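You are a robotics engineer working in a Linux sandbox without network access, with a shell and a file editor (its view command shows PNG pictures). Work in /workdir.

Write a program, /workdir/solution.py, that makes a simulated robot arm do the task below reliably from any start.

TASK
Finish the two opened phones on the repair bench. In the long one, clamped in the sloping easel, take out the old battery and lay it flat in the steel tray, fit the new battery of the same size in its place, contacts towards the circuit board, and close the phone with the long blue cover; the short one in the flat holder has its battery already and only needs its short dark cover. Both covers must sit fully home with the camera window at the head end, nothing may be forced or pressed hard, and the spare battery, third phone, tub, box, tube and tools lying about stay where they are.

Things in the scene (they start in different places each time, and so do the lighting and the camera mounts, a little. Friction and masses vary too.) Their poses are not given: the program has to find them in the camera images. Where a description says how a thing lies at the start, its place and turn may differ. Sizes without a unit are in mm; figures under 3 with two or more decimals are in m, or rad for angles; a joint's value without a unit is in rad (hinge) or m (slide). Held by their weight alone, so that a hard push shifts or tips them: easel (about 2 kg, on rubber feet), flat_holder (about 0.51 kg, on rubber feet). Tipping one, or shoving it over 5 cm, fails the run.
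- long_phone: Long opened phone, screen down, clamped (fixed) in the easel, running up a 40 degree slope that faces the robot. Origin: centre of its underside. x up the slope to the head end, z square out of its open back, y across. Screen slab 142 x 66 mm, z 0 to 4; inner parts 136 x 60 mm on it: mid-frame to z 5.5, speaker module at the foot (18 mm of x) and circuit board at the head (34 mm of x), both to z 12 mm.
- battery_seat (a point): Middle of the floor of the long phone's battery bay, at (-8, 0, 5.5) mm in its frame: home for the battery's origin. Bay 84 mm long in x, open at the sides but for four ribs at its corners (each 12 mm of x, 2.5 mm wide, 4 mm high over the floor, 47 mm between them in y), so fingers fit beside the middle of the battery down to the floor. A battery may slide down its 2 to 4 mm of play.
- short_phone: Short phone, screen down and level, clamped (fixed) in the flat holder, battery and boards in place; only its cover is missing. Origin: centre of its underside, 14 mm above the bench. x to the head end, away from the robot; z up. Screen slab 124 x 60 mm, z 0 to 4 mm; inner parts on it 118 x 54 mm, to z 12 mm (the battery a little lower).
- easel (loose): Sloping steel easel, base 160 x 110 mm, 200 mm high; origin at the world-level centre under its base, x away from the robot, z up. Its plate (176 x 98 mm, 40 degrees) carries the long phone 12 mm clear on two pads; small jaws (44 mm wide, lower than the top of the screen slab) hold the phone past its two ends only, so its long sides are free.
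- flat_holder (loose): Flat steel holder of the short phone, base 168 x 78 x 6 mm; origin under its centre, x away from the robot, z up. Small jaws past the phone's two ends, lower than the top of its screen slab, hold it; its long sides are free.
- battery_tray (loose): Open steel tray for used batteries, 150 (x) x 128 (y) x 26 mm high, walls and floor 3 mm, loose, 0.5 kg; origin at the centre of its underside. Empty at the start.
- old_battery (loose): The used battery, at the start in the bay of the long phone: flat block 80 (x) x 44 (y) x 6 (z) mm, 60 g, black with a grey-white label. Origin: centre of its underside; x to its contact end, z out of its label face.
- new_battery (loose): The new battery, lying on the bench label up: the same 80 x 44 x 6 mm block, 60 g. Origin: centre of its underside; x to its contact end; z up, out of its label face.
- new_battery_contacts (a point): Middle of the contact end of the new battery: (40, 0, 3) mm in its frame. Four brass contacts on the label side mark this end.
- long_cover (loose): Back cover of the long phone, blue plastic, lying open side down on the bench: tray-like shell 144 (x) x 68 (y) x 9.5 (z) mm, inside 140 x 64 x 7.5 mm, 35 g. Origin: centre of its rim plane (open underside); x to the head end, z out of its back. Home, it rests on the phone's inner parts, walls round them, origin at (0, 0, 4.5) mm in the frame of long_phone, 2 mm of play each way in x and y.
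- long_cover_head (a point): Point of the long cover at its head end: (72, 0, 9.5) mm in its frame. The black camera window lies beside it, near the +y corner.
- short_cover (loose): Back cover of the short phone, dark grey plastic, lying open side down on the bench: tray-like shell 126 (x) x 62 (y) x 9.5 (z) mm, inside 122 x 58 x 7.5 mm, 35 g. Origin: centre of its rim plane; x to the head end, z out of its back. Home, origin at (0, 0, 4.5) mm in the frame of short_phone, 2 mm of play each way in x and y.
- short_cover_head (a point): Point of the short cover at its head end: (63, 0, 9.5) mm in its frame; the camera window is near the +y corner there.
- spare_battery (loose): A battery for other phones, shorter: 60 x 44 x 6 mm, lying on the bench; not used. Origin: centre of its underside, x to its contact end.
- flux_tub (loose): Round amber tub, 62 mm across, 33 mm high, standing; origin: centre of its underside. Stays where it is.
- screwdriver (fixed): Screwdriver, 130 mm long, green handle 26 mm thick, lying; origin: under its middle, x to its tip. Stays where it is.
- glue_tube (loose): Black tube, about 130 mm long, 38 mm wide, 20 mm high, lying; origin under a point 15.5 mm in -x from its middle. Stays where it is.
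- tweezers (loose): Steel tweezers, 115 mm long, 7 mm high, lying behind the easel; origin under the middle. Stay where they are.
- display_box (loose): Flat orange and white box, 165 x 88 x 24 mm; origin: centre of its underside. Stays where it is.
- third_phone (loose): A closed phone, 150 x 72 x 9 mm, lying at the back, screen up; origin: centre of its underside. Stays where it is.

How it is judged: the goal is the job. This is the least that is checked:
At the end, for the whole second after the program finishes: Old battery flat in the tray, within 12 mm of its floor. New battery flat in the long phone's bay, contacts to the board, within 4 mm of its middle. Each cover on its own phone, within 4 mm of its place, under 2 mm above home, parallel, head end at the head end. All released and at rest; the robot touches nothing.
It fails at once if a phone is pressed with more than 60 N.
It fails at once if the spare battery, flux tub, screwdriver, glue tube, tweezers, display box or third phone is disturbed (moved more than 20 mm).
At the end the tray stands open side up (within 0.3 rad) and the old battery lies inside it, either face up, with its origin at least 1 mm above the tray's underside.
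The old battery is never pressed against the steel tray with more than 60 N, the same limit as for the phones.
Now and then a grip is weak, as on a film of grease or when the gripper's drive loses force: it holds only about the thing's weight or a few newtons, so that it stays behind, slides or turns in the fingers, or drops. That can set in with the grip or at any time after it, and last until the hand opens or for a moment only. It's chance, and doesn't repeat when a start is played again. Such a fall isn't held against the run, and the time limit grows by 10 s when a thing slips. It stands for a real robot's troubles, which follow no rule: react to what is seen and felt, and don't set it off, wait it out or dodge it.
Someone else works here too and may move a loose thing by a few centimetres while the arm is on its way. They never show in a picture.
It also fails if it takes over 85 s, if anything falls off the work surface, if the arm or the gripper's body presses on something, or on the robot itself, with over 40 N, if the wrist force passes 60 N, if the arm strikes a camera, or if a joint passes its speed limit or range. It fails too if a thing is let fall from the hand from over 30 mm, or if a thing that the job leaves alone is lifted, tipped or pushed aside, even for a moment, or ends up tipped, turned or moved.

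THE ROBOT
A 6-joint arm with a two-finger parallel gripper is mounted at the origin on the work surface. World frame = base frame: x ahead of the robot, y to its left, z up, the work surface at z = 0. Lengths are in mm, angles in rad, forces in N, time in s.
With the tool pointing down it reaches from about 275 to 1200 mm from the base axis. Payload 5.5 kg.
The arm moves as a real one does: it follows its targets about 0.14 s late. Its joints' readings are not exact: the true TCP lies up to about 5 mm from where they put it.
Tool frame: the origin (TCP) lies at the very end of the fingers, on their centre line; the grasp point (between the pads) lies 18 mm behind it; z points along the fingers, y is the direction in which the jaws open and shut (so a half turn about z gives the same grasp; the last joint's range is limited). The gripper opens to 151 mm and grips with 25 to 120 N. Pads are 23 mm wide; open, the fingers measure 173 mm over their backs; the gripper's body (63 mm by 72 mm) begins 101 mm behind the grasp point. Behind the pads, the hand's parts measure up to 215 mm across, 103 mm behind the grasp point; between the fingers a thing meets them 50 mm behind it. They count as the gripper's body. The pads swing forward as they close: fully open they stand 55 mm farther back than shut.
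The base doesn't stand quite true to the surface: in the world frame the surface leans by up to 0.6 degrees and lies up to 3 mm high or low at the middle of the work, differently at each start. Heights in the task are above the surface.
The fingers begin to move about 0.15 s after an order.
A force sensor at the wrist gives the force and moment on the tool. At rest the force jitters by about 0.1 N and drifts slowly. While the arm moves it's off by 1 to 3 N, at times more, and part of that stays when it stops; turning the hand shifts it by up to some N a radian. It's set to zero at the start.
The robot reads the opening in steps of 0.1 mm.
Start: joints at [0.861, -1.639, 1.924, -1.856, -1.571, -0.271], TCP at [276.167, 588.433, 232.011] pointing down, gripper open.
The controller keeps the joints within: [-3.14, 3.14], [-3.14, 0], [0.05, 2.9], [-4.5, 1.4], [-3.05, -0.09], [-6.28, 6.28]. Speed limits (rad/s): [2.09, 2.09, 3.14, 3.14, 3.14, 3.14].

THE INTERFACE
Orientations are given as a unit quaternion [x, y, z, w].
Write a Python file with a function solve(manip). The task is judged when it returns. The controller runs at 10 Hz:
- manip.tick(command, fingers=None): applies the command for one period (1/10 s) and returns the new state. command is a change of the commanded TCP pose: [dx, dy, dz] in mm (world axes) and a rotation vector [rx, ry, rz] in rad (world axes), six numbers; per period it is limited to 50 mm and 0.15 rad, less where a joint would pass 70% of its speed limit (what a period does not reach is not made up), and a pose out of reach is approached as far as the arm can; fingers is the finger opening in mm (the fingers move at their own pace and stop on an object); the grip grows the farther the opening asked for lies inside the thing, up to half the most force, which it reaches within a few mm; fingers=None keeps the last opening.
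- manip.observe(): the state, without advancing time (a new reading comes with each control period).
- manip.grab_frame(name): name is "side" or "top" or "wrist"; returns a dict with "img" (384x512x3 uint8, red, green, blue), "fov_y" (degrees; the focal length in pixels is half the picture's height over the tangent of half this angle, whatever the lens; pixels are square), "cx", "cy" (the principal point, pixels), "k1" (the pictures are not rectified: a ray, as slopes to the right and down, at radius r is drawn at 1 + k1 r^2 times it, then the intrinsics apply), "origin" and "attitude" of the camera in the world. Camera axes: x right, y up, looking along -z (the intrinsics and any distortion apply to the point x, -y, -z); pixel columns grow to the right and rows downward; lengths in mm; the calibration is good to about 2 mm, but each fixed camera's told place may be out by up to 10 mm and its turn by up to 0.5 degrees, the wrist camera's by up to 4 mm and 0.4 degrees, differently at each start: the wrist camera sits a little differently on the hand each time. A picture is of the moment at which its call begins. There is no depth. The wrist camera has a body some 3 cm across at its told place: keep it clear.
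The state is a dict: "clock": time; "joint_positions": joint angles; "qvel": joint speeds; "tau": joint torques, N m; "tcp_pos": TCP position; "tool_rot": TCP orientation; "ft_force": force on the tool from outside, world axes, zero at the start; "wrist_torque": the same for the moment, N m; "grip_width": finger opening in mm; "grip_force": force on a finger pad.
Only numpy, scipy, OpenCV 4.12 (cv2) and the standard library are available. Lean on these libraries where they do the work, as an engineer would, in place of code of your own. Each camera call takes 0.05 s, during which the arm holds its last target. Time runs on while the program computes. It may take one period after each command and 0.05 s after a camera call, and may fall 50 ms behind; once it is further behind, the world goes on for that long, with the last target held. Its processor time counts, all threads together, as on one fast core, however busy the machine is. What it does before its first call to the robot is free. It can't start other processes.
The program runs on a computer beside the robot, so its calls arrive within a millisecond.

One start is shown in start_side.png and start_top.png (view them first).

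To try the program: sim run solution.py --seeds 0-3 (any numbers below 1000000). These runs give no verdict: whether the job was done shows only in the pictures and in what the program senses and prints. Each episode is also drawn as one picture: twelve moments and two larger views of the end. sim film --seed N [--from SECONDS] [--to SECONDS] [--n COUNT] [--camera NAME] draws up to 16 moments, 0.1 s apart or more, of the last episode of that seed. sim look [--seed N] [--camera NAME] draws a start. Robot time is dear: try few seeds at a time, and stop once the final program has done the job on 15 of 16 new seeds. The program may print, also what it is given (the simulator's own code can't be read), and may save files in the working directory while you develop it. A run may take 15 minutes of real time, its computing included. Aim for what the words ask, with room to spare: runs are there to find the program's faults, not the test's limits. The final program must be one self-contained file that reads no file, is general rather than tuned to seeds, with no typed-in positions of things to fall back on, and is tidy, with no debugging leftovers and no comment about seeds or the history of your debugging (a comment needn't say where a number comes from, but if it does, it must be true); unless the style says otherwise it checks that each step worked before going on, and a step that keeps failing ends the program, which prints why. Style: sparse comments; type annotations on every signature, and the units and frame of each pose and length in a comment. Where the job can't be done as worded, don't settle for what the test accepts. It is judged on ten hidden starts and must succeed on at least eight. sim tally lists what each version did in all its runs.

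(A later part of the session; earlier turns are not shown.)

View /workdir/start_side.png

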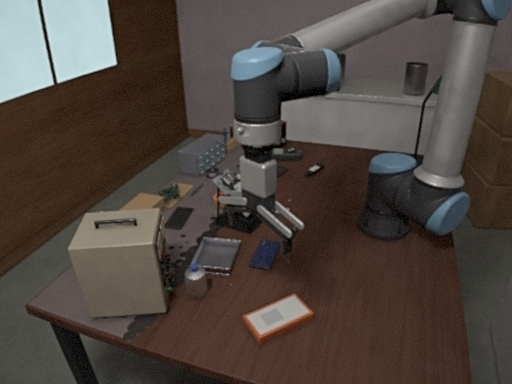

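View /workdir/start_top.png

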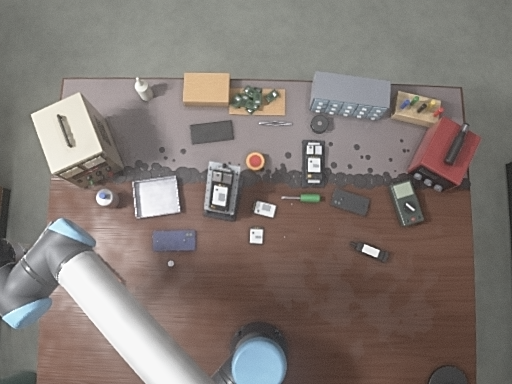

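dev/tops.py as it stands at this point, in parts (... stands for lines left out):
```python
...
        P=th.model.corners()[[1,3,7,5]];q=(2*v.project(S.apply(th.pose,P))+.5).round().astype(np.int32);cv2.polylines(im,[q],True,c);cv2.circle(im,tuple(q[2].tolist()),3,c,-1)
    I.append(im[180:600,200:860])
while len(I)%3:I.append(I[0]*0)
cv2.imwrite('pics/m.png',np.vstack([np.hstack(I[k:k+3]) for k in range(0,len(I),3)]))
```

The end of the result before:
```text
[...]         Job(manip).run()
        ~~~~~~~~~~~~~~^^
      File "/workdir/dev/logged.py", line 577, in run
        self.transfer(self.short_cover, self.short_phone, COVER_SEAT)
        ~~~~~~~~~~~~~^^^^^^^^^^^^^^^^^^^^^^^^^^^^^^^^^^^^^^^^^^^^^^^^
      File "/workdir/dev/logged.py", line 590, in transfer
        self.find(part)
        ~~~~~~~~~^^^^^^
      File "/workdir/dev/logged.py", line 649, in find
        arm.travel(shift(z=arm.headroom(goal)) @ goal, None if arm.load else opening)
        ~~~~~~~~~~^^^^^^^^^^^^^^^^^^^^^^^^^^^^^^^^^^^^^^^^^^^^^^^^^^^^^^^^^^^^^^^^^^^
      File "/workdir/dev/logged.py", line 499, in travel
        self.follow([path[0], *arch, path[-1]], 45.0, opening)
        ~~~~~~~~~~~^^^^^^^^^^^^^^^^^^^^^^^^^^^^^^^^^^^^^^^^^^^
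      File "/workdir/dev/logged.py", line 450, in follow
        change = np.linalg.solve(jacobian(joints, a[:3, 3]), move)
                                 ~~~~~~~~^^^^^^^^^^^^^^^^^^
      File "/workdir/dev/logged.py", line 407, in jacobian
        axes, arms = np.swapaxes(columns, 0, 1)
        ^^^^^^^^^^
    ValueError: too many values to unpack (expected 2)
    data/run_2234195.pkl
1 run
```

```bash
cd /workdir; sed -i 's/columns.append(frame\[:3, 2:\].T.tolist() + \[tcp - frame\[:3, 3\]\])/columns.append((frame[:3, 2], tcp - frame[:3, 3]))/' solution.py; bash dev/go.sh 0
```

```text
seed 0: ran (41.37 s, 1.97 s of it while the program computed)
  peaks (forces smoothed over 0.04 s; joint_speed as a share of its limit): {'wrist_N': 22.35, 'joint_speed': 0.51}
  printed:
    data/run_2234340.pkl
    3.02 #1 obs short cover True [0.57, 0.85, 0.35, 0.85, 0.86] [401.5, 165.7, 3.1][0.847, -0.013, 0.003] d [-9.8  2.7  3. ]
    4.05 #3 obs short cover True [0.86, 0.86, 0.87] [401.1, 165.2, 3.2][0.848, -0.007, 0.003] d [-0.6 -0.   0.1]
    7.1 touch 9.61 of 15.0 F [-7.4 -1.5 17.3]
    8.3 #4 hold [0.85, 0.85] [-0.1, -0.0, 5.4][-0.0, 0.001, 0.002] 59.4 64
    10.25 #5 hold [0.81, 0.82] [-0.7, 0.1, 4.3][-0.0, 0.001, 0.002] 59.4 64
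    10.25 #5 obs short phone True [0.41, 0.93, 0.18] [500.1, -328.2, 14.0][-0.206, 0.005, 0.003] d [-7.7 -3.3 -0. ]
    14.32 touch 12.57 of 13.0 F [-0.9  0.7  8.7]
    15.62 #6 obs short cover True [0.68, 0.67, 0.44, 0.68, 0.69] [500.8, -329.3, 14.2][-0.186, 0.008, 0.001] d [ 1.  -0.8 -4.3]
    15.62 SEATED short cover True [1.0, -0.8, -4.3][0.02, 0.004, -0.003]
    17.43 #7 obs long phone True [0.36, 0.94, 0.14] [677.8, -19.8, 133.6][-0.187, -0.69, 0.014] d [-8.7 -3.3  5.2]
    18.17 #8 obs old battery True [0.96, 0.97, 0.97] [666.7, -17.8, 131.7][-0.185, -0.695, 0.013] d [-1.9 -0.1  0.3]
    18.92 #9 obs old battery True [0.97, 0.97, 0.97] [666.5, -18.0, 131.8][-0.19, -0.693, 0.02] d [-0.1 -0.2  0.2]
    20.77 touch 4.28 of 6.0 F [-8.2  1.5  6.8]
    22.0 s, old battery: the fingers closed to 40.3 mm
    22.67 #10 obs old battery True [0.96, 0.96, 0.96] [667.3, -17.5, 131.9][-0.189, -0.694, 0.019] d [ 0.6  0.6 -0.4]
    23.42 #11 obs old battery True [0.97, 0.97, 0.97] [667.1, -17.7, 132.0][-0.19, -0.693, 0.021] d [-0.  -0.2  0.2]
    25.27 touch 4.33 of 6.0 F [-3.5  0.3  3.1]
    26.4 s, old battery: the fingers closed to 40.3 mm
    27.07 #12 obs old battery True [0.96, 0.96, 0.96] [668.0, -17.3, 131.9][-0.189, -0.694, 0.021] d [ 0.6  0.6 -0.6]
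    27.82 #13 obs old battery True [0.97, 0.97, 0.97] [667.7, -17.5, 132.2][-0.189, -0.693, 0.022] d [ 0.  -0.2  0.4]
    29.77 touch 4.71 of 6.0 F [-11.1   1.6   8.7]
    31.0 s, old battery: the fingers closed to 40.3 mm
    31.67 #14 obs old battery True [0.96, 0.96, 0.96] [668.7, -17.1, 132.0][-0.187, -0.695, 0.02] d [ 0.6  0.5 -0.8]
    32.42 #15 obs old battery True [0.97, 0.97, 0.97] [668.5, -17.3, 132.2][-0.188, -0.695, 0.022] d [ 0.  -0.2  0.3]
    34.37 touch 4.7 of 6.0 F [-12.1   1.8  10.1]
    35.6 s, old battery: the fingers closed to 40.3 mm
    36.27 #16 obs old battery True [0.96, 0.96, 0.96] [669.6, -17.0, 131.9][-0.186, -0.697, 0.02] d [ 0.6  0.5 -0.9]
    37.02 #17 obs old battery True [0.97, 0.97, 0.97] [669.4, -17.2, 132.2][-0.188, -0.695, 0.022] d [ 0.1 -0.2  0.4]
    38.97 touch 4.69 of 6.0 F [-12.8   1.7  10.7]
    40.1 s, old battery: the fingers closed to 40.3 mm
    stopped: gave up on the old battery: the fingers closed to 40.3 mm
seed 0 drawn, picture: /workdir/pics/film_6_0.png
1 run
```

```bash
cd /workdir; cat > dev/fl.py <<'E'
import pickle,sys,numpy as np
from scipy.spatial.transform import Rotation as R
rec,log=pickle.load(open(sys.argv[1],'rb'));a,b=map(float,sys.argv[2:4]);r0=None
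for s in log:
    if a<=s['clock']<=b:
        if r0 is None:r0=s;Q=R.from_quat(s['tool_rot']).inv()
        print(round(s['clock'],2),Q.apply(s['tcp_pos']-r0['tcp_pos']).round(2),Q.apply(s['ft_force']-r0['ft_force']).round(1),round(s['grip_width'],1),round(s['grip_force'],1))
E
cat > dev/show.py <<'E'
import sys;sys.path[:0]=['.','dev']
import pickle,cv2,numpy as np,solution as S
rec,log=pickle.load(open(sys.argv[1],'rb'));M={m.name:m for m in vars(S).values() if isinstance(m,S.Model)}
ids=[int(a) for a in sys.argv[2:]] or range(1,len(rec));I=[];k=3 if len(ids)<=6 else 2
for i in ids:
    r=rec[i];v=S.View(r['frame'],S.shift());v.camera=r.get('cam',v.camera)
    im=cv2.resize(r['frame']['img'][...,::-1],None,fx=k,fy=k,interpolation=cv2.INTER_CUBIC)
    for n,T,ok in r.get('show',[]):
        for p in v.project(S.apply(T,M[n].edges[:,:3])): cv2.circle(im,tuple(((p+.5)*k-.5).round().astype(int).tolist()),1,(0,255,0) if ok else (0,0,255),-1)
    im=im[:310*k,150*k:390*k].copy() if r['name']=='wrist' else cv2.resize(im,(240*k,310*k));cv2.putText(im,f"#{i} {r['t']}",(5,20),0,.7,(0,255,255),2);I.append(im)
n=3 if k==3 else 4
while len(I)%n:I.append(I[0]*0)
cv2.imwrite('pics/m.png',np.vstack([np.hstack(I[j:j+n]) for j in range(0,len(I),n)]))
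E
f=data/run_2234340.pkl; python3 dev/fl.py $f 6.8 8.4; echo; python3 dev/fl.py $f 13.9 15.2;echo; python3 dev/fl.py $f 24.8 26.4; python3 dev/show.py $f 3 4 5 6 7 9
```

View /workdir/pics/m.png

```text
6.8 [0. 0. 0.] [0. 0. 0.] 80.0 0.0
6.9 [-0.   -0.    0.45] [-0.   0.  -0.3] 80.0 0.0
7.0 [0.04 0.08 0.76] [ -5.9  -4.6 -17.3] 80.1 8.6
7.1 [0.06 0.1  0.69] [ -4.3  -3.5 -10.4] 80.1 5.2
7.2 [-0.02 -0.01 -0.45] [0.3 0.1 0.5] 80.0 0.0
7.3 [ 0.06  0.1  -2.91] [-0.2  0.7  0. ] 80.0 0.0
7.4 [ 0.11  0.14 -4.07] [-0.   0.5  0.1] 73.7 0.0
7.5 [ 0.43  0.53 -4.79] [  1.7   0.5 -16.6] 59.5 61.8
7.6 [ 0.59  0.7  -5.03] [ 1.2  1.1 -6.6] 59.4 63.2
7.7 [ 0.21  0.27 -5.35] [0.2 0.1 1.3] 59.4 64.0
7.8 [-0.1  -0.07 -8.36] [0.3 0.2 1.2] 59.4 64.0
7.9 [ -0.05  -0.02 -14.79] [0.5 0.1 0.5] 59.4 64.0
8.0 [  0.09   0.13 -22.02] [-0.3  0.1 -0.1] 59.4 64.0
8.1 [  0.19   0.23 -26.96] [ 0.4  0.4 -0.3] 59.4 64.0
8.2 [  0.14   0.18 -28.8 ] [-0.1  0.3  0.2] 59.4 64.0
8.3 [  0.08   0.12 -29.31] [-0.2  0.4  0.3] 59.4 64.0

13.92 [0. 0. 0.] [0. 0. 0.] 59.4 64.0
14.02 [0.   0.   0.45] [ 0.  -0.2 -0.1] 59.4 64.0
14.12 [0.04 0.03 0.86] [-0.1 -0.2 -1.6] 59.4 64.2
14.22 [0.33 0.24 1.  ] [-1.  -0.7 -8.7] 59.4 64.8
14.32 [0.51 0.38 0.9 ] [ 0.5  0.2 -3.1] 59.4 64.3
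14.42 [0.3  0.21 0.53] [ 0.2 -0.1 -0.2] 59.4 64.0
14.52 [0.3  0.21 0.58] [ 0.2  0.  -0.1] 59.4 64.0
14.62 [0.3  0.21 0.68] [ 0.2  0.1 -0.4] 65.7 0.0
14.72 [0.34 0.23 0.68] [ 0.2  0.2 -0.3] 77.8 0.0
14.82 [0.01 0.22 0.16] [0.3 0.  0.1] 78.0 0.0
14.92 [-1.08  0.13 -2.89] [0.5 0.3 0.9] 78.0 0.0
15.02 [-3.34  0.1  -9.45] [0.4 0.4 1.1] 78.0 0.0
15.12 [ -6.58   0.13 -19.28] [ 0.2 -0.4  0. ] 78.0 0.0

24.87 [0. 0. 0.] [0. 0. 0.] 54.0 0.0
24.97 [0.   0.01 0.45] [ 0.1  0.  -0. ] 54.0 0.0
25.07 [-0.    0.01  0.9 ] [0.2 0.1 0.3] 54.0 0.0
25.17 [0.02 0.02 1.34] [-0.6  0.3 -4.6] 54.0 2.5
25.27 [0.07 0.05 1.36] [-1.2  0.  -5.2] 54.0 2.8
25.37 [-0.02  0.04  0.52] [0.3 0.1 0.2] 54.0 0.0
25.47 [ 0.02  0.01 -0.48] [ 0.4 -0.   0.2] 54.0 0.0
25.57 [ 0.06  0.01 -0.91] [0.3 0.2 0.3] 47.6 0.0
25.67 [ 0.52  0.03 -1.24] [ 0.7 -0.  -7.6] 40.3 61.2
25.77 [ 0.5   0.02 -1.25] [ 1.  -0.1 -6.2] 40.3 61.0
25.87 [ 0.51  0.02 -1.26] [ 0.9 -0.1 -6.1] 40.3 61.0
25.97 [ 0.4   0.03 -1.2 ] [ 0.6  0.3 -0.4] 46.7 0.0
26.07 [ 0.05  0.01 -1.09] [ 0.6  0.1 -0.2] 54.0 0.0
26.17 [-0.09  0.05 -2.19] [0.1 0.2 1.3] 54.0 0.0
26.27 [-0.18  0.09 -8.16] [-0.2  0.   1.7] 54.0 0.0
26.37 [  0.04   0.06 -18.63] [ 0.5  0.9 -0.1] 54.0 0.0
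```

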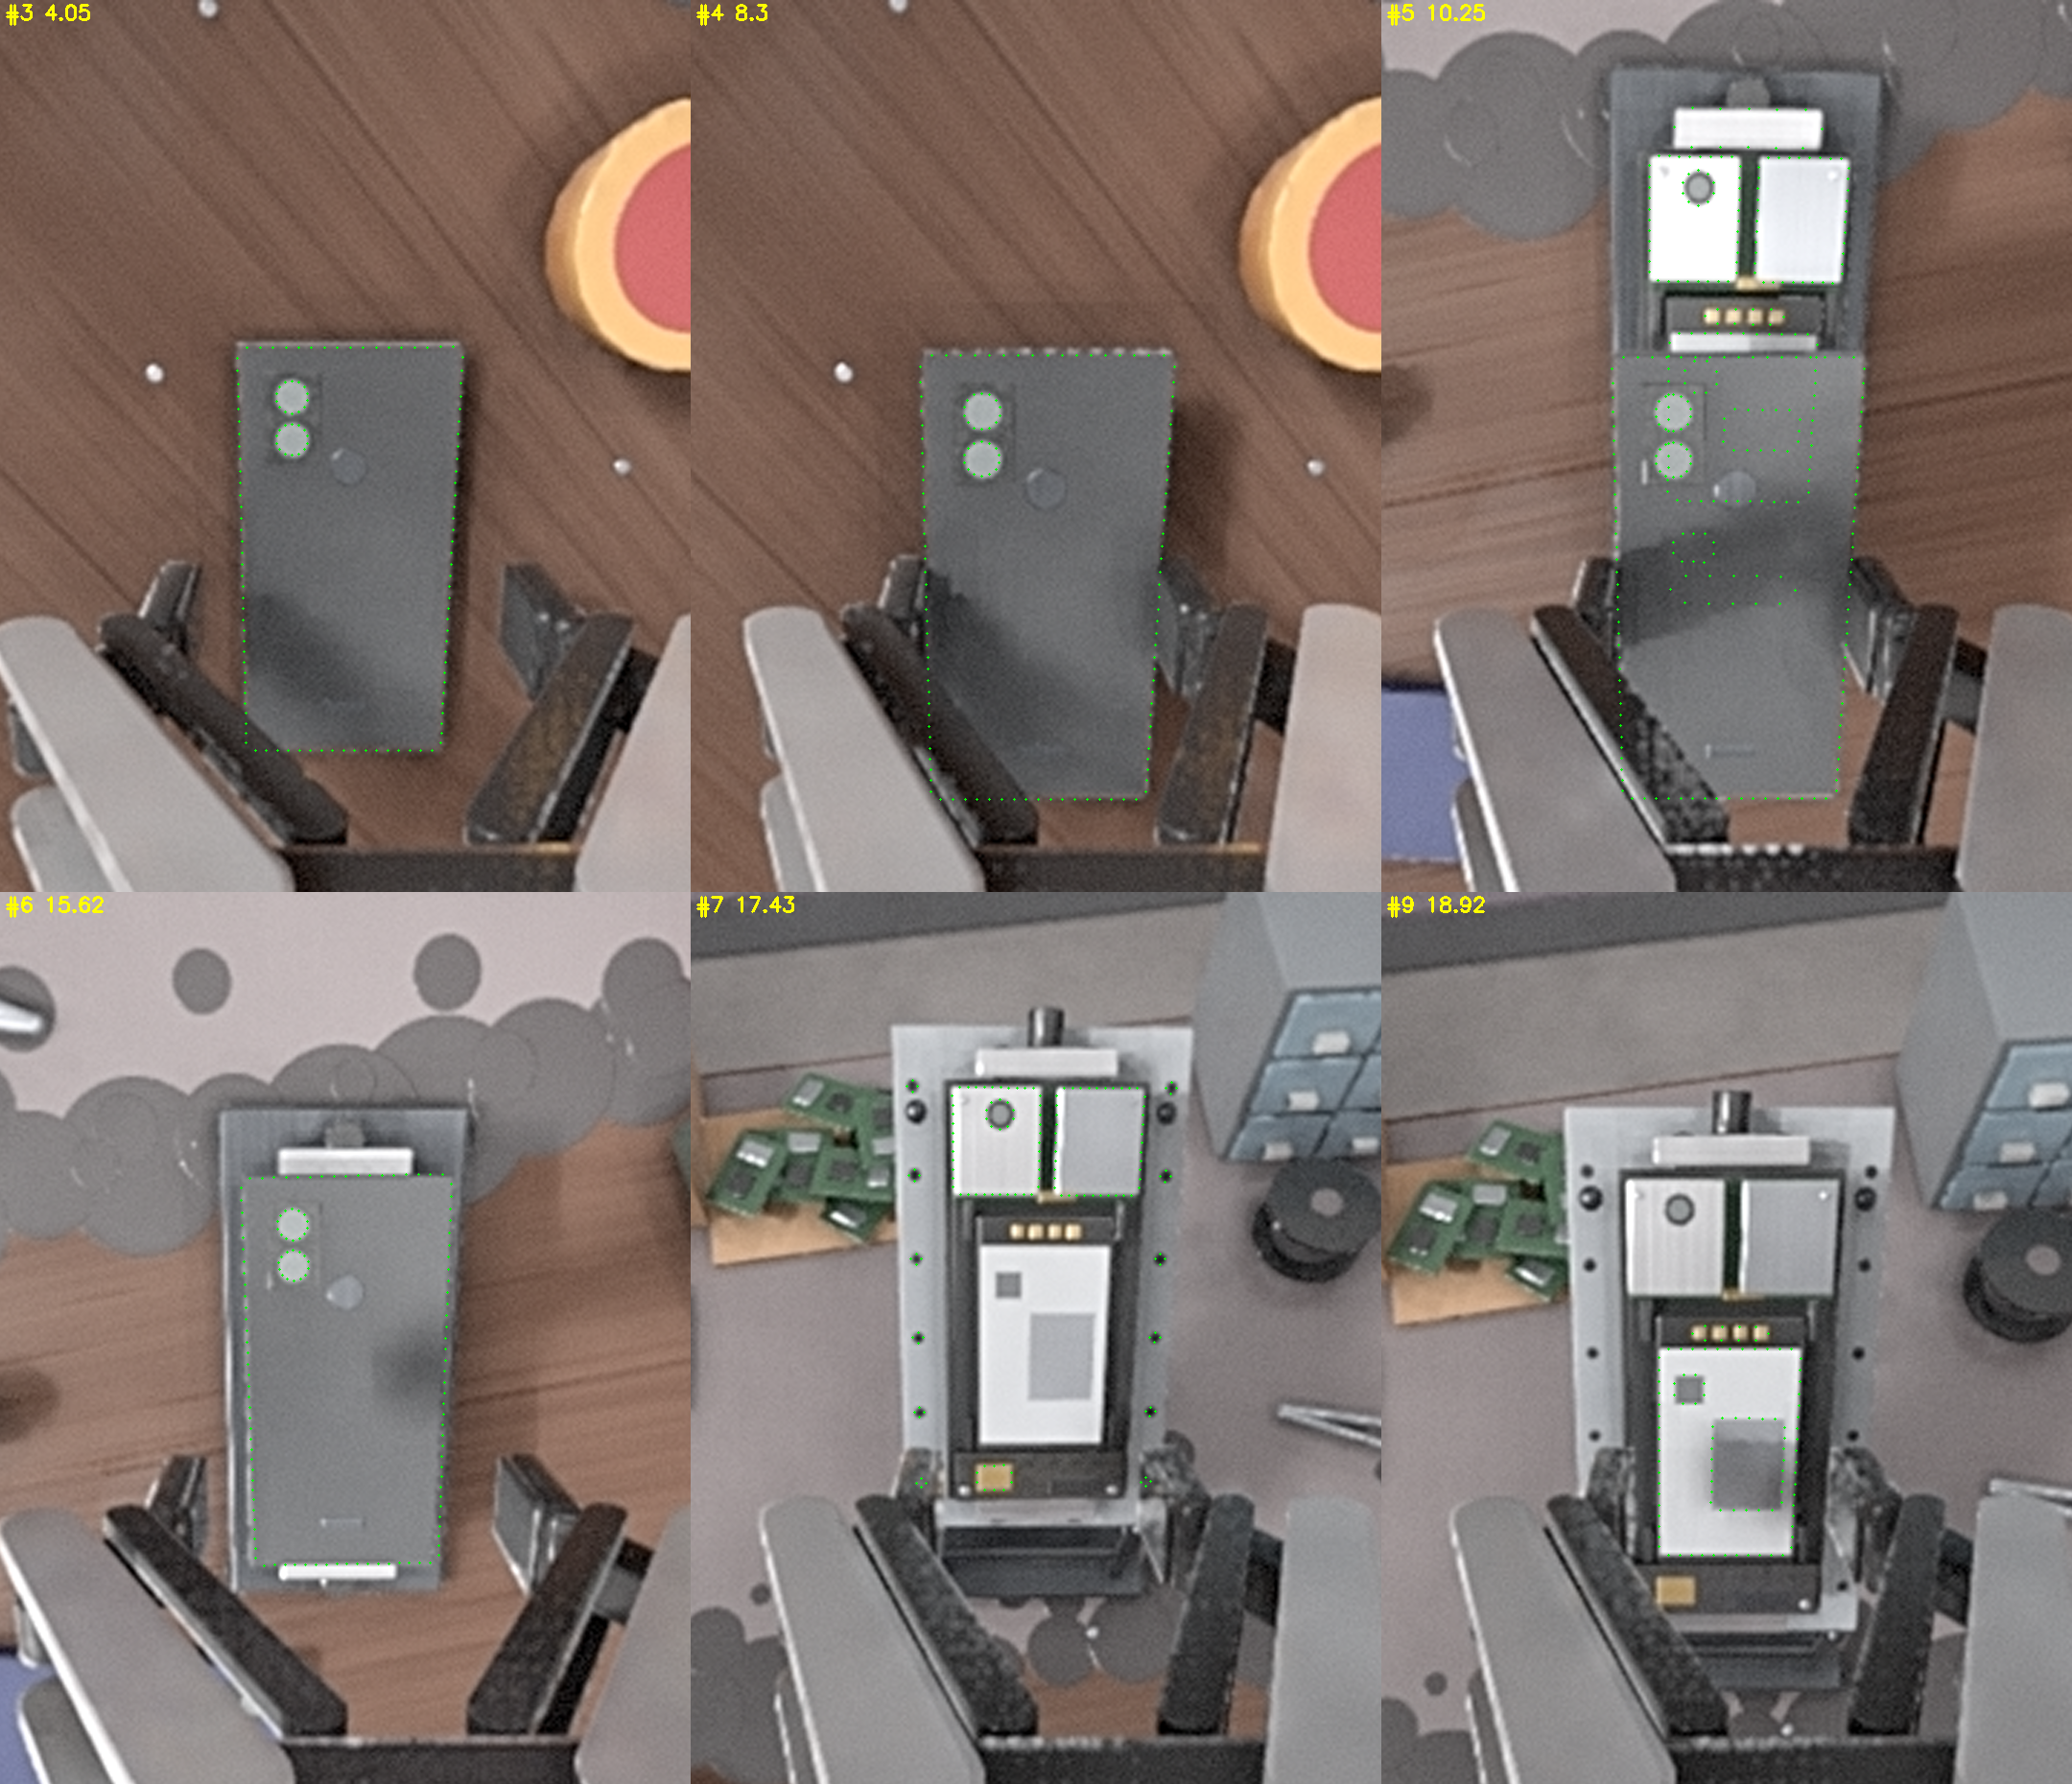

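```bash
cd /workdir; python3 - <<'E'
s=open('solution.py').read()
def rep(a,b):
    global s
    assert s.count(a)==1,(a,s.count(a)); s=s.replace(a,b)
rep("and turns about them (rad), model frame.","and turns about them (rad), in the\n# model's frame without its lean.")
rep("ASKEW = ","FELT = np.array([15, 15, 0.3, 0.005, 0.005, 0.2])\nASKEW = ")
rep("GRIPPED = np.array([8, 4, 4,","GRIPPED = np.array([8, 4, 0.2,")
rep("            return guess @ shift(*v[:3] * spread[:3]) @ turn(*v[3:6] * spread[3:])","            return upright @ shift(*v[:3] * spread[:3]) @ turn(*v[3:6] * spread[3:]) @ model.lean")
rep("        v = np.zeros(7)\n","        upright, v = guess @ model.lean.T, np.zeros(7)\n")
rep("guess: Pose, reach: float = 70.0) -> Optional[Pose]:","guess: Pose, spread: Array, reach: float) -> Optional[Pose]:")
rep("plane = guess @ np.linalg.inv(model.lean)\n    fit = view.fit(model, guess, RESTING)","plane = guess @ model.lean.T\n    fit = view.fit(model, guess, spread)")
rep("view.fit(model, pose, RESTING, (7,","view.fit(model, pose, spread, (7,")
rep("self.load.size[1] - 5:","self.load.size[1] - 8:")
rep("from scipy.optimize","from scipy.ndimage import grey_opening\nfrom scipy.optimize")
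rep('''        steps = np.arange(-reach - 1.5, reach + 1.6, 0.5)''','''        steps = np.arange(-reach - 2, reach + 2.1, 0.5)''')
rep('''        foreign = np.linalg.norm(colour - colour[:, :2].mean(1, keepdims=True), axis=2)
''','''        matt = grey_opening(colour, (1, 7, 1))  # without the glint along a bevel
        foreign = np.linalg.norm(matt - matt[:, :2].mean(1, keepdims=True), axis=2)
''')
i=s.index("# ---------------------------------------------------------------- the job")
s=s[:i]+'''# ---------------------------------------------------------------- the job
TIP_GAP = 0.8  # mm, fingertips above the underside of a gripped part
SQUEEZE = 3.5  # mm by which the opening reads less than a gripped part's width
NUDGES = ((0, 0), (-1.5, 0), (1.5, 0), (0, -1.3), (0, 1.3))  # mm, x and y in the seat's frame


@dataclass(eq=False)
class Thing:
    name: str
    model: Model
    pose: Pose  # last known
    felt: bool = False  # its height is known by touch


class Job:
    def __init__(self, manip: Any) -> None:
        self.arm = Arm(manip)
        self.park = self.arm.tool
        self.felt_height = self.felt_centre = False  # which parts of arm.mount are known
        self.things: list[Thing] = []
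        top = View(manip.grab_frame("top"), shift())
        self.long_phone = self.add(top, "long phone", LONG_PHONE)
        self.arm.easel = level(self.long_phone.pose)
        self.short_phone = self.add(top, "short phone", SHORT_PHONE)
        self.tray = self.add(top, "tray", TRAY)
        self.long_cover = self.add(top, "long cover", LONG_COVER)
        self.short_cover = self.add(top, "short cover", SHORT_COVER)
        self.new_battery = self.add(top, "new battery", BATTERY)
        self.old_battery = Thing("old battery", BATTERY, self.long_phone.pose @ BATTERY_SEAT)
        self.things.append(self.old_battery)

    def vacant(self, top: View, model: Model, others: list[Thing]) -> list[Pose]:
        """Poses from the top camera that do not coincide with another thing in its picture."""
        taken = [top.project(thing.pose[:3, 3]) for thing in others]
        return [pose for pose in survey(top, model)
                if all(np.linalg.norm(top.project(pose[:3, 3]) - p) > 15 for p in taken)]

    def add(self, top: View, name: str, model: Model) -> Thing:
        poses = self.vacant(top, model, self.things)
        if not poses:
            raise Failure(f"the top camera does not show the {name}")
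        self.things.append(Thing(name, model, poses[0]))
        return self.things[-1]

    def run(self) -> None:
        # The short cover goes first: its pick, on the open bench, calibrates the wrist camera.
        self.transfer(self.short_cover, self.short_phone, COVER_SEAT)
        self.find(self.long_phone)
        self.old_battery.pose = self.long_phone.pose @ BATTERY_SEAT
        self.transfer(self.old_battery, self.tray, TRAY_FLOOR)
        self.transfer(self.new_battery, self.long_phone, BATTERY_SEAT)
        self.transfer(self.long_cover, self.long_phone, COVER_SEAT)

    def transfer(self, part: Thing, base: Thing, seat: Pose) -> None:
        """Bring a part to a seat (in the frame of `base`) and see that it lies there."""
        reason = ""
        for _ in range(6):
            try:
                if self.arm.load is None:
                    view = self.find(part)
                    if self.seated(part, base, seat):
                        return
                    self.pick(part, view)
                self.place(part, base, seat)
                if self.observe(part, self.arm.look()) and self.seated(part, base, seat):
                    return
                raise Setback("it is not seen lying in its place")
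            except Setback as setback:
                reason = str(setback)
                print(f"{self.arm.state['clock']:.1f} s, {part.name}: {reason}")
                if isinstance(setback, Dropped) and distance(self.arm.tool, part.pose) > 50:
                    part.pose = level(self.arm.tool, 0.0)
        raise Failure(f"gave up on the {part.name}: {reason}")

    def seated(self, part: Thing, base: Thing, seat: Pose) -> bool:
        local = between(base.pose @ seat, part.pose)
        rise = apply(local, part.model.corners()[::2])[:, 2].max()
        if base is self.tray:
            return bool(np.abs(local[:2, 3]).max() < 50 and rise < 12)
        return bool(np.hypot(*local[:2, 3]) < 4 and abs(heading(local)) < 0.1 and rise < 3.5)

    def observe(self, thing: Thing, view: View, reach: float = 70.0) -> bool:
        """Update a thing's pose from a wrist picture, if it is there within `reach` mm."""
        model, guess = thing.model, thing.pose
        if model.rest or guess[2, 2] > 0.999:
            guess = level(guess) @ model.lean
        pose = locate(view, model, guess, FELT if thing.felt else RESTING, reach)
        if pose is None:
            return False
        if any(other is not thing and other.model is model and distance(other.pose, pose) < 30
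               for other in self.things):
            return False
        if model.yaw_range == np.pi:
            flat, askew = (view.fit(model, pose, s, (3, 2, 1.5)) for s in (RESTING, ASKEW))
            pose = askew.pose if askew.score > flat.score + 0.04 else pose
        thing.pose = pose
        if thing is self.long_phone:
            self.arm.easel = level(pose)
        return True

    def guesses(self, thing: Thing) -> Iterator[Pose]:
        """Where to look for a thing: where it was, then where the top camera suggests."""
        yield thing.pose
        arm = self.arm
        arm.travel(shift(z=max(0.0, self.park[2, 3] - arm.target[2, 3])) @ arm.target)
        arm.travel(self.park)
        arm.settle(5.0)
        top = View(arm.manip.grab_frame("top"), shift())
        yield from self.vacant(top, thing.model, [t for t in self.things if t is not thing])[:3]

    def find(self, thing: Thing) -> View:
        """Get the whole of a thing into the wrist camera's picture and update its pose."""
        arm = self.arm
        for guess in self.guesses(thing):
            thing.pose = guess
            goal = guess @ shift(-45, 0, 70) @ FLIP
            opening = BATTERY.size[1] + 10 if thing.model.rest else thing.model.size[1] + 16
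            arm.travel(shift(z=arm.headroom(goal)) @ goal, None if arm.load else opening)
            view = arm.look()
            if self.observe(thing, view):
                return view
        raise Failure(f"the {thing.name} cannot be found")

    def free_grasp(self, view: View, part: Thing, opening: float) -> float:
        """The x (mm, part frame) at which the fingers have most bare bench beside the part."""
        offsets = np.array([0, -7, 7, -14, 14]) * part.model.size[0] / 80
        x, y = np.meshgrid(np.arange(-15, 15.1, 1.5), np.arange(-1, 13, 1.5) + opening / 2)
        x, y = np.vstack([x, x]), np.vstack([y, -y])
        clutter = []
        for offset in offsets:
            points = apply(part.pose, np.dstack([x + offset, y, 0 * x + 5]))
            colour, seen = view.sample(view.project(points))
            wood = (np.abs(chroma(colour) - (0.11, -0.035)) < (0.08, 0.06)).all(2)
            clutter.append(np.mean(seen & ~wood) + 0.001 * abs(offset))
        return float(offsets[np.argmin(clutter)])

    def pick(self, part: Thing, view: View) -> None:
        arm, model = self.arm, part.model
        width = model.size[1]
        on_easel = part.pose[2, 2] < 0.9
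        opening = width + (10 if model is BATTERY else 12 if self.felt_centre else 18)
        offset = 0.0 if on_easel else self.free_grasp(view, part, opening)
        grasp = shift(offset, 0, -swing(opening)) @ FLIP  # TCP in the part's frame, tips at its base

        before = part.pose
        arm.travel(part.pose @ shift(z=30) @ grasp, opening)
        view = arm.look()
        if not self.observe(part, view):
            raise Setback("it is no longer where it was seen")
        change = between(before, part.pose)
        if np.hypot(*change[:2, 3]) > 10 or abs(heading(change)) > 0.15:
            raise Setback("it has been moved")
        in_bay = (part is self.old_battery and on_easel and self.observe(self.long_phone, view)
                  and self.seated(part, self.long_phone, BATTERY_SEAT))

        down = -part.pose[:3, 2]
        margin = 3.5 if self.felt_height else 7.5
        arm.move(part.pose @ shift(z=margin) @ grasp)
        contact = arm.touch(down, margin + max(margin, 5.0))
        if contact is None:
            contact = part.pose @ grasp
        elif not self.felt_height:
            arm.mount = shift(z=between(part.pose @ grasp, contact)[2, 3]) @ arm.mount
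            self.felt_height = True
        elif in_bay:
            self.feel(self.long_phone, BATTERY_SEAT, contact @ np.linalg.inv(grasp))

        # The pads swing forward as they close, so the arm backs off by as much.
        arm.step(contact @ shift(z=swing(width) - swing(opening) - TIP_GAP))
        arm.step(arm.target, width + 1)
        arm.step(arm.target)
        arm.step(arm.target @ shift(z=swing(width - SQUEEZE) - swing(width) - 0.3), width - 12)
        reached = arm.set_fingers(width - 12)
        if not -SQUEEZE - 3 < reached - width < 2:
            arm.set_fingers(opening)
            arm.move(shift(*-30 * down) @ arm.target)
            raise Setback(f"the fingers closed to {reached:.1f} mm")

        arm.load, arm.hold = model, shift(-offset, 0, TIP_GAP - swing(reached)) @ FLIP
        arm.move(shift(*-25 * down) @ arm.target, 10.0)
        self.check_hold(part, arm.look())

    def feel(self, base: Thing, seat: Pose, touched: Pose) -> None:
        """Set the height of a base from the pose at which a part's underside met its seat."""
        base.pose = base.pose @ shift(z=between(base.pose @ seat, touched)[2, 3])
        base.felt = True

    def check_hold(self, part: Thing, view: View) -> None:
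        """Measure how the part sits in the fingers and mask it in the view."""
        arm, model = self.arm, part.model
        guess = arm.tool @ arm.hold
        fit = view.fit(model, guess, GRIPPED, (7, 5, 3, 2, 1.5))
        loose = view.fit(model, fit.pose, SLIPPED)
        if max(fit.score, loose.score) < 0.7:
            for x in (-20, 0, 20):
                for pitch in (-0.6, -0.3, 0.0, 0.3, 0.6):
                    trial = view.fit(model, guess @ shift(x) @ turn(y=pitch), SLIPPED, (9, 5, 3, 1.5))
                    loose = max(loose, trial, key=lambda f: f.score)
        if loose.score > fit.score + 0.05:
            fit = loose
        if fit.score < model.enough:
            raise Setback("it is not seen in the fingers")
        arm.hold = between(arm.tool, fit.pose)
        view.hide(apply(fit.pose, model.corners()))
        if not self.felt_centre:
            # The fingers centre and align the part, so what is left is the camera's error.
            centring = turn(z=-heading(arm.hold)) @ shift(y=-arm.hold[1, 3])
            arm.mount, arm.hold = centring @ arm.mount, centring @ arm.hold
            self.felt_centre = True

    def tool_for(self, base: Thing, seat: Pose, offset: Pose) -> Pose:
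        """TCP pose that puts the load at `offset` from a seat, along world x in the tray."""
        home = base.pose @ seat
        if base is self.tray:
            home = shift(*home[:3, 3])
        return home @ offset @ np.linalg.inv(self.arm.hold)

    def approach(self, part: Thing, base: Thing, seat: Pose) -> None:
        """Stop short of the seat, where one picture shows both the load and the base."""
        arm = self.arm
        stand_off = (shift(-70, 0, 75) if base is self.tray else
                     shift(-30 if part.model is BATTERY else -60, 0, 32))  # seat's frame
        for _ in range(4):
            before, hold = base.pose, arm.hold
            arm.travel(self.tool_for(base, seat, stand_off))
            view = arm.look()
            self.check_hold(part, view)
            if not self.observe(base, view):
                self.find(base)
            elif distance(before, base.pose) < 20 and abs(twist(hold, arm.hold)[4]) < 0.15:
                return
        raise Setback(f"it could not be lined up with the {base.name}")

    def fingers_first(self) -> float:
        """Height (mm) of a held battery over a floor when the fingers meet that floor or a rib."""
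        z = -swing(self.arm.state["grip_width"])
        tips = apply(np.linalg.inv(self.arm.hold), np.array([(-11.5, 0, z), (11.5, 0, z)]))
        return float(max(0.0, *(np.where(np.abs(tips[:, 0]) > 29, 4.0, 0.0) - tips[:, 2])))

    def place(self, part: Thing, base: Thing, seat: Pose) -> None:
        arm, model = self.arm, part.model
        self.approach(part, base, seat)
        down = -base.pose[:3, 2]
        in_tray = base is self.tray
        proud = self.fingers_first() if model is BATTERY else 0.0
        entry = max(proud + 4, 8.5 if model is BATTERY and not in_tray else 10.5)  # mm over the seat
        home = 15.0 if in_tray else proud + (2.5 if model is BATTERY else 4.5)  # mm, highest stop
        arm.move(self.tool_for(base, seat, shift(z=45 if in_tray else entry + 4)), 25.0)
        for nudge in NUDGES:
            arm.move(self.tool_for(base, seat, shift(*nudge, entry)))
            contact = arm.touch(down, entry + (10 if in_tray else 2.5 if base.felt else 5))
            reached = (arm.tool if contact is None else contact) @ arm.hold
            rise = between(base.pose @ seat, reached)[2, 3]
            if rise < home:
                break
            arm.move(shift(*(rise - entry - 1) * down) @ reached @ np.linalg.inv(arm.hold))
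        else:
            arm.move(shift(*-15 * down) @ arm.target)
            raise Setback(f"it stops {rise:.1f} mm above its seat")

        if contact is not None:
            arm.step(shift(*-0.3 * down) @ contact)
            if not base.felt:
                self.feel(base, seat, reached @ shift(z=-proud))
        part.pose = self.tool_for(base, seat, shift()) @ arm.hold
        arm.load = None
        arm.set_fingers(model.size[1] + (10 if model is BATTERY else 16))
        arm.move(arm.target @ shift(z=-8))
        arm.move(part.pose @ shift(0 if in_tray else -15, 0, 40) @ FLIP)


def solve(manip: Any) -> None:
    try:
        Job(manip).run()
        print("done: battery changed and both phones closed")
    except (Failure, Setback) as reason:
        print(f"stopped: {reason}")
'''
rep('''class Failure(''','''class Dropped(Setback):
    """The load has left the fingers."""


class Failure(''')
rep('''            name, self.load = self.load.name, None
            raise Setback(f"the {name} fell from the fingers")''','''            self.load = None
            raise Dropped("it slipped out of the fingers")''')
open('solution.py','w').write(s)
E
bash dev/go.sh 0-2
```

```text
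seed 0: ran (55.21 s, 2.61 s of it while the program computed)
  peaks (forces smoothed over 0.04 s; joint_speed as a share of its limit): {'wrist_N': 22.39, 'joint_speed': 0.51}
  printed:
    data/run_2236700.pkl
    3.09 #1 obs short cover True [0.58, 0.87, 0.35, 0.87, 0.87] [401.6, 165.7, 2.6][0.845, -0.006, -0.001] d [-9.6  2.8  2.5]
    4.1 #2 obs short cover True [0.83, 0.83, 0.82] [401.0, 165.0, 3.1][0.847, -0.002, -0.001] d [-0.9 -0.   0.5]
    7.1 touch 9.28 of 15.0 F [-2.1 -0.6  6.5]
    8.5 #3 hold [0.64, 0.64, 0.0, 0.0, 0.29, 0.52, 0.52, 0.52, 0.52, 0.77, 0.64, 0.65, 0.79, 0.47, 0.34, 0.31, 0.24] [2.3, -0.1, 3.5][0.0, -0.092, 0.092] 59.2 64
    10.76 #4 hold [0.78, 0.79] [2.1, 0.2, 3.5][-0.005, -0.091, 0.092] 59.2 64
    10.76 #4 obs short phone True [0.24, 0.9, 0.18] [500.0, -329.1, 14.7][-0.232, 0.004, 0.006] d [-7.6 -4.1  0.6]
    13.03 touch 4.62 of 15.5 F [ 0.  -0.1  1.9]
    15.53 touch 7.3 of 15.5 F [-1.   0.5  2.4]
    16.93 #5 obs short cover True [0.7, 0.71, 0.33, 0.71, 0.73] [499.6, -328.1, 24.8][-0.256, -0.005, 0.0] d [-0.7  1.   2.4]
    16.93 SEATED short cover True [-0.7, 1.0, 2.4][-0.024, -0.01, -0.005]
    18.64 #6 obs long phone True [0.22, 0.93, 0.2] [677.4, -20.4, 133.8][-0.217, -0.69, 0.022] d [-9.  -3.9  4.8]
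    19.38 #7 obs old battery True [0.95, 0.95, 0.96] [666.0, -18.5, 132.3][-0.218, -0.692, 0.024] d [-1.8 -0.5  0.7]
    20.12 #8 obs old battery True [0.96, 0.96, 0.96] [666.3, -17.7, 132.0][-0.219, -0.691, 0.026] d [-0.1  0.8 -0.3]
    20.12 #8 obs long phone True [0.91] [677.4, -20.0, 134.1][-0.216, -0.69, 0.023] d [0.1 0.4 0.2]
    20.12 SEATED old battery True [-2.0, -0.0, 0.1][-0.002, -0.001, 0.001]
    22.18 touch 5.15 of 8.5 F [-11.2   2.1   9.4]
    23.57 #9 hold [0.95, 0.95] [-0.4, 0.3, 1.8][-0.008, 0.003, 0.001] 40.2 62
    25.12 #10 hold [0.94, 0.95] [-0.4, 0.2, 1.8][-0.005, 0.004, 0.001] 40.2 62
    25.12 #10 obs tray True [0.67] [626.0, 347.4, -1.5][-0.779, 0.001, 0.002] d [-2.  -2.4 -1.4]
    28.18 touch 7.4 of 20.5 F [-0.9 -0.3  5.4]
    29.48 #11 obs old battery True [0.94, 0.95, 0.97] [625.9, 347.9, 4.0][0.007, 0.009, 0.002] d [-0.1  0.5 -0.6]
    29.48 SEATED old battery True [-0.4, 0.3, -0.6][0.786, 0.009, 0.0]
    31.12 #12 obs new battery True [0.34, 0.98, 0.29, 0.98, 0.98] [510.2, 57.4, -0.3][-1.25, 0.003, 0.0] d [-3.1 -8.  -0.3]
    32.0 #13 obs new battery True [0.97, 0.97, 0.98] [510.9, 57.5, 0.0][-1.25, 0.005, -0.0] d [0.1 0.7 0.4]
    33.65 touch 3.41 of 8.5 F [-3.6  0.8  7.2]
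    35.05 #14 hold [0.96, 0.97] [7.3, 0.1, 1.7][-0.015, -0.001, 0.001] 40.2 62
    36.9 #15 hold [0.94, 0.95] [7.3, 0.1, 1.8][-0.012, 0.003, 0.002] 40.2 62
    36.9 #15 obs long phone True [0.92] [678.5, -21.1, 133.4][-0.221, -0.69, 0.022] d [ 0.6 -0.9  0.2]
    39.85 touch 8.35 of 11.0 F [-9.5  1.6  8.7]
    41.15 #16 obs new battery True [0.97, 0.97, 0.97] [667.4, -18.6, 130.9][-0.218, -0.69, 0.022] d [-2.4  0.1 -0.2]
    41.15 SEATED new battery True [-2.4, 0.1, -0.2][0.002, 0.001, 0.002]
    43.1 #17 obs long cover True [0.92, 0.93, 0.93] [380.6, -208.0, 0.2][-1.848, 0.004, 0.002] d [ 0.2 -4.7  0.1]
    43.95 #18 obs long cover True [0.87, 0.87, 0.88] [381.3, -208.3, -0.3][-1.849, 0.002, 0.002] d [ 0.1  0.8 -0.5]
    45.8 touch 4.19 of 8.5 F [-3.9  6.3 17.6]
    47.2 #19 hold [0.9, 0.9] [-0.0, -0.0, 6.1][0.001, 0.003, 0.003] 65.4 65
    49.25 #20 hold [0.72, 0.79] [0.8, -0.2, 2.7][0.008, -0.055, 0.031] 65.4 65
    49.25 #20 obs long phone True [0.9] [678.3, -21.5, 133.6][-0.22, -0.694, 0.026] d [ 0.  -0.4  0.2]
    52.5 touch 9.7 of 13.0 F [-1.9  0.1  2.1]
    53.8 #21 obs long cover True [0.78, 0.78, 0.78] [673.6, -20.5, 135.2][-0.217, -0.689, 0.025] d [-2.6  0.  -0.2]
    53.8 SEATED long cover True [-2.6, 0.0, -0.2][0.002, 0.006, 0.0]
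    done: battery changed and both phones closed
seed 1: ran (54.97 s, 2.77 s of it while the program computed)
  peaks (forces smoothed over 0.04 s; joint_speed as a share of its limit): {'wrist_N': 21.32, 'joint_speed': 0.59}
  printed:
    data/run_2236700.pkl
    4.29 #1 obs short cover True [0.12, 0.79, 0.32, 0.81, 0.83] [467.3, -326.4, 0.3][2.231, -0.008, -0.003] d [-21.5  10.1   0.3]
    5.3 #2 obs short cover True [0.87, 0.87, 0.88] [466.9, -326.3, 0.8][2.229, -0.007, -0.002] d [0.3 0.2 0.5]
    8.65 touch 10.88 of 15.0 F [-4.7  7.3 17.3]
    10.05 #3 hold [0.87, 0.82] [0.4, -0.0, 4.9][-0.0, 0.001, -0.003] 59.2 64
    12.9 #4 hold [0.73, 0.74] [0.6, 0.4, 5.0][-0.005, -0.002, -0.002] 59.2 64
    12.9 #4 obs short phone True [0.14, 0.82, 0.17] [500.9, 389.2, 8.1][0.008, -0.001, 0.002] d [  6.1 -18.1  -5.9]
    13.56 #5 hold [0.71, 0.76] [0.4, 1.0, 4.9][-0.007, -0.001, 0.0] 59.2 64
    13.56 #5 obs short phone True [0.81] [501.1, 389.3, 8.2][0.007, -0.003, 0.0] d [0.2 0.1 0.1]
    16.21 touch 6.95 of 15.5 F [-0.8 -1.   4.2]
    17.51 #6 obs short cover True [0.73, 0.72, 0.48, 0.75, 0.78] [500.9, 387.6, 13.1][0.012, -0.015, -0.003] d [-0.2 -1.7 -3.1]
    17.51 SEATED short cover True [-0.2, -1.7, -3.1][0.005, -0.012, -0.003]
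    19.41 #7 obs long phone True [0.21, 0.86, 0.16] [641.3, 42.6, 129.4][0.148, -0.683, 0.008] d [  0.4 -18.8  -9. ]
    20.04 #8 obs old battery True [0.91, 0.91, 0.91] [630.1, 40.8, 128.0][0.147, -0.681, 0.009] d [-1.7 -0.   0.6]
    20.79 #9 obs old battery True [0.91, 0.91, 0.91] [630.1, 41.0, 126.7][0.147, -0.679, 0.01] d [-0.8  0.2 -1. ]
    20.79 #9 obs long phone True [0.78] [641.2, 42.8, 129.3][0.148, -0.684, 0.006] d [-0.1  0.3  0. ]
    20.79 SEATED old battery True [-2.4, -0.1, -0.4][-0.001, 0.005, 0.003]
    22.14 touch 2.08 of 8.5 F [-4.9 -0.6  3.8]
    23.54 #10 hold [0.82, 0.84] [0.7, 0.5, 1.5][-0.003, -0.004, 0.001] 40.1 62
    24.99 #11 hold [0.91, 0.93] [0.5, 0.5, 1.3][-0.0, -0.008, 0.002] 40.1 62
    24.99 #11 obs tray True [0.62, 0.99, 0.42] [626.7, -287.6, -8.2][-0.447, 0.008, 0.004] d [ 15.8 -14.9  -8. ]
    25.8 #12 hold [0.91, 0.93] [0.5, 0.5, 1.2][0.0, -0.01, 0.003] 40.1 62
    25.8 #12 obs tray True [0.99] [626.8, -287.4, -7.8][-0.448, 0.007, 0.005] d [-0.   0.2  0.4]
    28.95 touch 7.01 of 20.5 F [-0.5  0.7  3.8]
    30.25 #13 obs old battery True [0.92, 0.93, 0.95] [626.2, -287.5, -3.1][-0.0, 0.01, 0.001] d [-0.6  0.  -1.8]
    30.25 SEATED old battery True [-0.5, -0.3, -1.8][0.448, 0.005, -0.007]
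    32.1 #14 obs new battery True [0.14, 0.97, 0.21, 0.97, 0.97] [517.0, 168.4, -4.6][0.914, 0.001, 0.001] d [-11.3 -17.2  -4.6]
    32.98 #15 obs new battery True [0.94, 0.94, 0.95] [516.6, 168.3, -4.7][0.915, 0.005, 0.002] d [-0.3  0.2 -0. ]
    34.33 touch 1.91 of 8.5 F [-7.4 -1.2 17.3]
    35.73 #16 hold [0.89, 0.89] [0.6, 0.6, 1.5][-0.002, -0.006, 0.001] 40.1 62
    37.28 #17 hold [0.82, 0.85] [0.7, 0.6, 1.4][-0.002, -0.008, 0.003] 40.1 62
    37.28 #17 obs long phone True [0.84] [641.4, 42.6, 129.9][0.147, -0.682, 0.008] d [ 0.5 -0.3 -0.6]
    40.03 touch 7.49 of 11.0 F [-3.  -0.7  2.5]
    41.33 #18 obs new battery True [0.9, 0.91, 0.91] [631.0, 40.7, 126.1][0.146, -0.678, 0.009] d [-2.6 -0.2 -1.8]
    41.33 SEATED new battery True [-2.6, -0.2, -1.8][-0.001, 0.004, 0.001]
    43.28 #19 obs long cover True [0.59, 0.93, 0.39, 0.93, 0.93] [341.1, 312.2, -4.0][-1.075, 0.001, -0.002] d [15.7 -0.5 -4.1]
    44.38 #20 obs long cover True [0.87, 0.9, 0.93] [341.0, 312.7, -3.0][-1.075, 0.014, -0.001] d [-0.4  0.2  1. ]
    45.62 touch 1.63 of 8.5 F [-1.3 -0.5  4.9]
    47.02 #21 hold [0.71, 0.84] [0.7, 0.7, 4.8][0.004, 0.006, 0.066] 65.4 65
    49.08 #22 hold [0.82, 0.85] [-0.4, 0.9, 4.6][-0.005, 0.008, 0.065] 65.4 65
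    49.08 #22 obs long phone True [0.83] [641.4, 42.4, 129.6][0.147, -0.685, 0.009] d [-0.2 -0.1 -0.3]
    52.12 touch 8.38 of 13.0 F [-6.  -0.5  4.6]
    53.52 #23 obs long cover True [0.83, 0.83, 0.84] [638.7, 42.0, 127.6][0.146, -0.698, 0.007] d [-3.4 -0.  -4.3]
    53.52 SEATED long cover True [-3.4, -0.0, -4.3][-0.0, -0.013, -0.003]
    done: battery changed and both phones closed
seed 2: ran (68.81 s, 1.76 s of it while the program computed)
  peaks (forces smoothed over 0.04 s; joint_speed as a share of its limit): {'wrist_N': 13.11, 'joint_speed': 0.43}; upsets: ['battery_tray was moved 19 mm at 2.9 s']
  printed:
    data/run_2236700.pkl
    3.42 #1 obs short cover True [0.26, 0.84, 0.36, 0.84, 0.84] [473.3, 254.0, -2.2][-0.873, 0.0, -0.001] d [ -7.5 -12.3  -2.3]
    4.53 #2 obs short cover True [0.78, 0.78, 0.79] [473.3, 254.2, -2.3][-0.867, -0.002, 0.002] d [-0.1  0.1 -0.1]
    6.97 touch 7.03 of 15.0 F [-0.9 -0.3  4.3]
    8.1 s, short cover: it slipped out of the fingers
    8.78 #3 obs short cover True [0.86, 0.86, 0.86] [473.1, 253.7, -1.0][-0.871, 0.001, 0.002] d [ 0.2 -0.5  1.3]
    9.53 #4 obs short cover True [0.81, 0.82, 0.82] [472.7, 254.0, -3.1][-0.864, -0.008, 0.0] d [-0.4 -0.1 -2.1]
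    10.88 touch 2.07 of 8.5 F [-0.9 -0.1  3.7]
    12.28 #5 hold [0.89, 0.9] [0.1, 0.0, 4.8][-0.0, 0.002, 0.0] 59.2 64
    14.62 #6 hold [0.67, 0.75] [1.7, 0.8, 5.2][0.008, -0.051, 0.108] 59.2 64
    14.62 #6 obs short phone True [0.34, 0.95, 0.15] [583.5, -363.2, 9.5][-0.15, 0.002, -0.0] d [-15.   -5.3  -4.6]
    17.01 touch 5.09 of 15.5 F [-0.3  0.1  2.6]
    18.91 touch 5.07 of 15.5 F [-1.   0.5  2.6]
    20.91 touch 5.1 of 15.5 F [-0.4  0.3  2.3]
    22.31 touch 2.45 of 15.5 F [-0.4  1.   2.3]
    24.31 touch 5.03 of 15.5 F [-0.1  0.1  2.3]
    24.7 s, short cover: it stops 5.5 mm above its seat
    25.41 #7 hold [0.76, 0.82] [1.7, 0.9, 8.6][0.008, -0.02, 0.112] 59.2 64
    25.41 #7 obs short phone True [0.91] [583.4, -362.7, 11.3][-0.149, 0.004, 0.002] d [-0.1  0.4  1.8]
    27.66 touch 5.08 of 15.5 F [-0.2 -0.1  2.5]
    29.56 touch 5.05 of 15.5 F [-1.4  0.6  2.6]
    31.56 touch 5.09 of 15.5 F [-0.2  0.5  2.5]
    32.96 touch 2.42 of 15.5 F [-0.3  1.   2.6]
    34.96 touch 5.07 of 15.5 F [-0.2 -0.   2.3]
    35.4 s, short cover: it stops 5.4 mm above its seat
    36.06 #8 hold [0.8, 0.8] [1.7, 1.1, 8.7][0.007, -0.021, 0.113] 59.2 64
    36.06 #8 obs short phone True [0.93] [583.3, -362.6, 11.4][-0.15, 0.005, 0.002] d [-0.1  0.1  0.1]
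    38.31 touch 5.07 of 15.5 F [-0.3  0.5  1.7]
    40.21 touch 5.01 of 15.5 F [-1.4  0.4  2.6]
    42.21 touch 5.07 of 15.5 F [-0.3  0.7  2.4]
    43.61 touch 2.4 of 15.5 F [0.1 0.9 3. ]
    45.61 touch 5.05 of 15.5 F [-0.2  0.3  2. ]
    46.0 s, short cover: it stops 5.4 mm above its seat
    46.71 #9 hold [0.8, 0.8] [1.7, 0.9, 8.6][0.008, -0.021, 0.113] 59.2 64
    46.71 #9 obs short phone True [0.91] [583.3, -362.7, 11.5][-0.149, 0.005, 0.003] d [ 0.  -0.1  0.1]
    48.96 touch 5.1 of 15.5 F [-0.4  0.4  2.4]
    50.96 touch 5.42 of 15.5 F [-1.3  0.7  2.7]
    52.96 touch 5.1 of 15.5 F [-0.5 -0.   2.5]
    54.36 touch 2.42 of 15.5 F [-0.3  0.3  2.2]
    56.46 touch 5.43 of 15.5 F [-0.2  0.2  2.2]
    56.9 s, short cover: it stops 5.1 mm above its seat
    57.56 #10 hold [0.8, 0.79] [1.7, 1.0, 8.6][0.009, -0.02, 0.114] 59.2 64
    57.56 #10 obs short phone True [0.92] [583.4, -362.6, 11.4][-0.149, 0.006, 0.002] d [ 0.   0.  -0.1]
    59.81 touch 5.09 of 15.5 F [-0.4  0.6  2.5]
    61.71 touch 5.05 of 15.5 F [-1.6  0.5  2.5]
    63.71 touch 5.1 of 15.5 F [-0.3  0.3  2.7]
    65.11 touch 2.42 of 15.5 F [-0.4  0.3  2.2]
    67.11 touch 5.07 of 15.5 F [-0.3  0.4  2.4]
    67.5 s, short cover: it stops 5.4 mm above its seat
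    stopped: gave up on the short cover: it stops 5.4 mm above its seat
seed 0 drawn, picture: /workdir/pics/film_9_0.png
seed 1 drawn, picture: /workdir/pics/film_9_1.png
seed 2 drawn, picture: /workdir/pics/film_9_2.png
3 run
```

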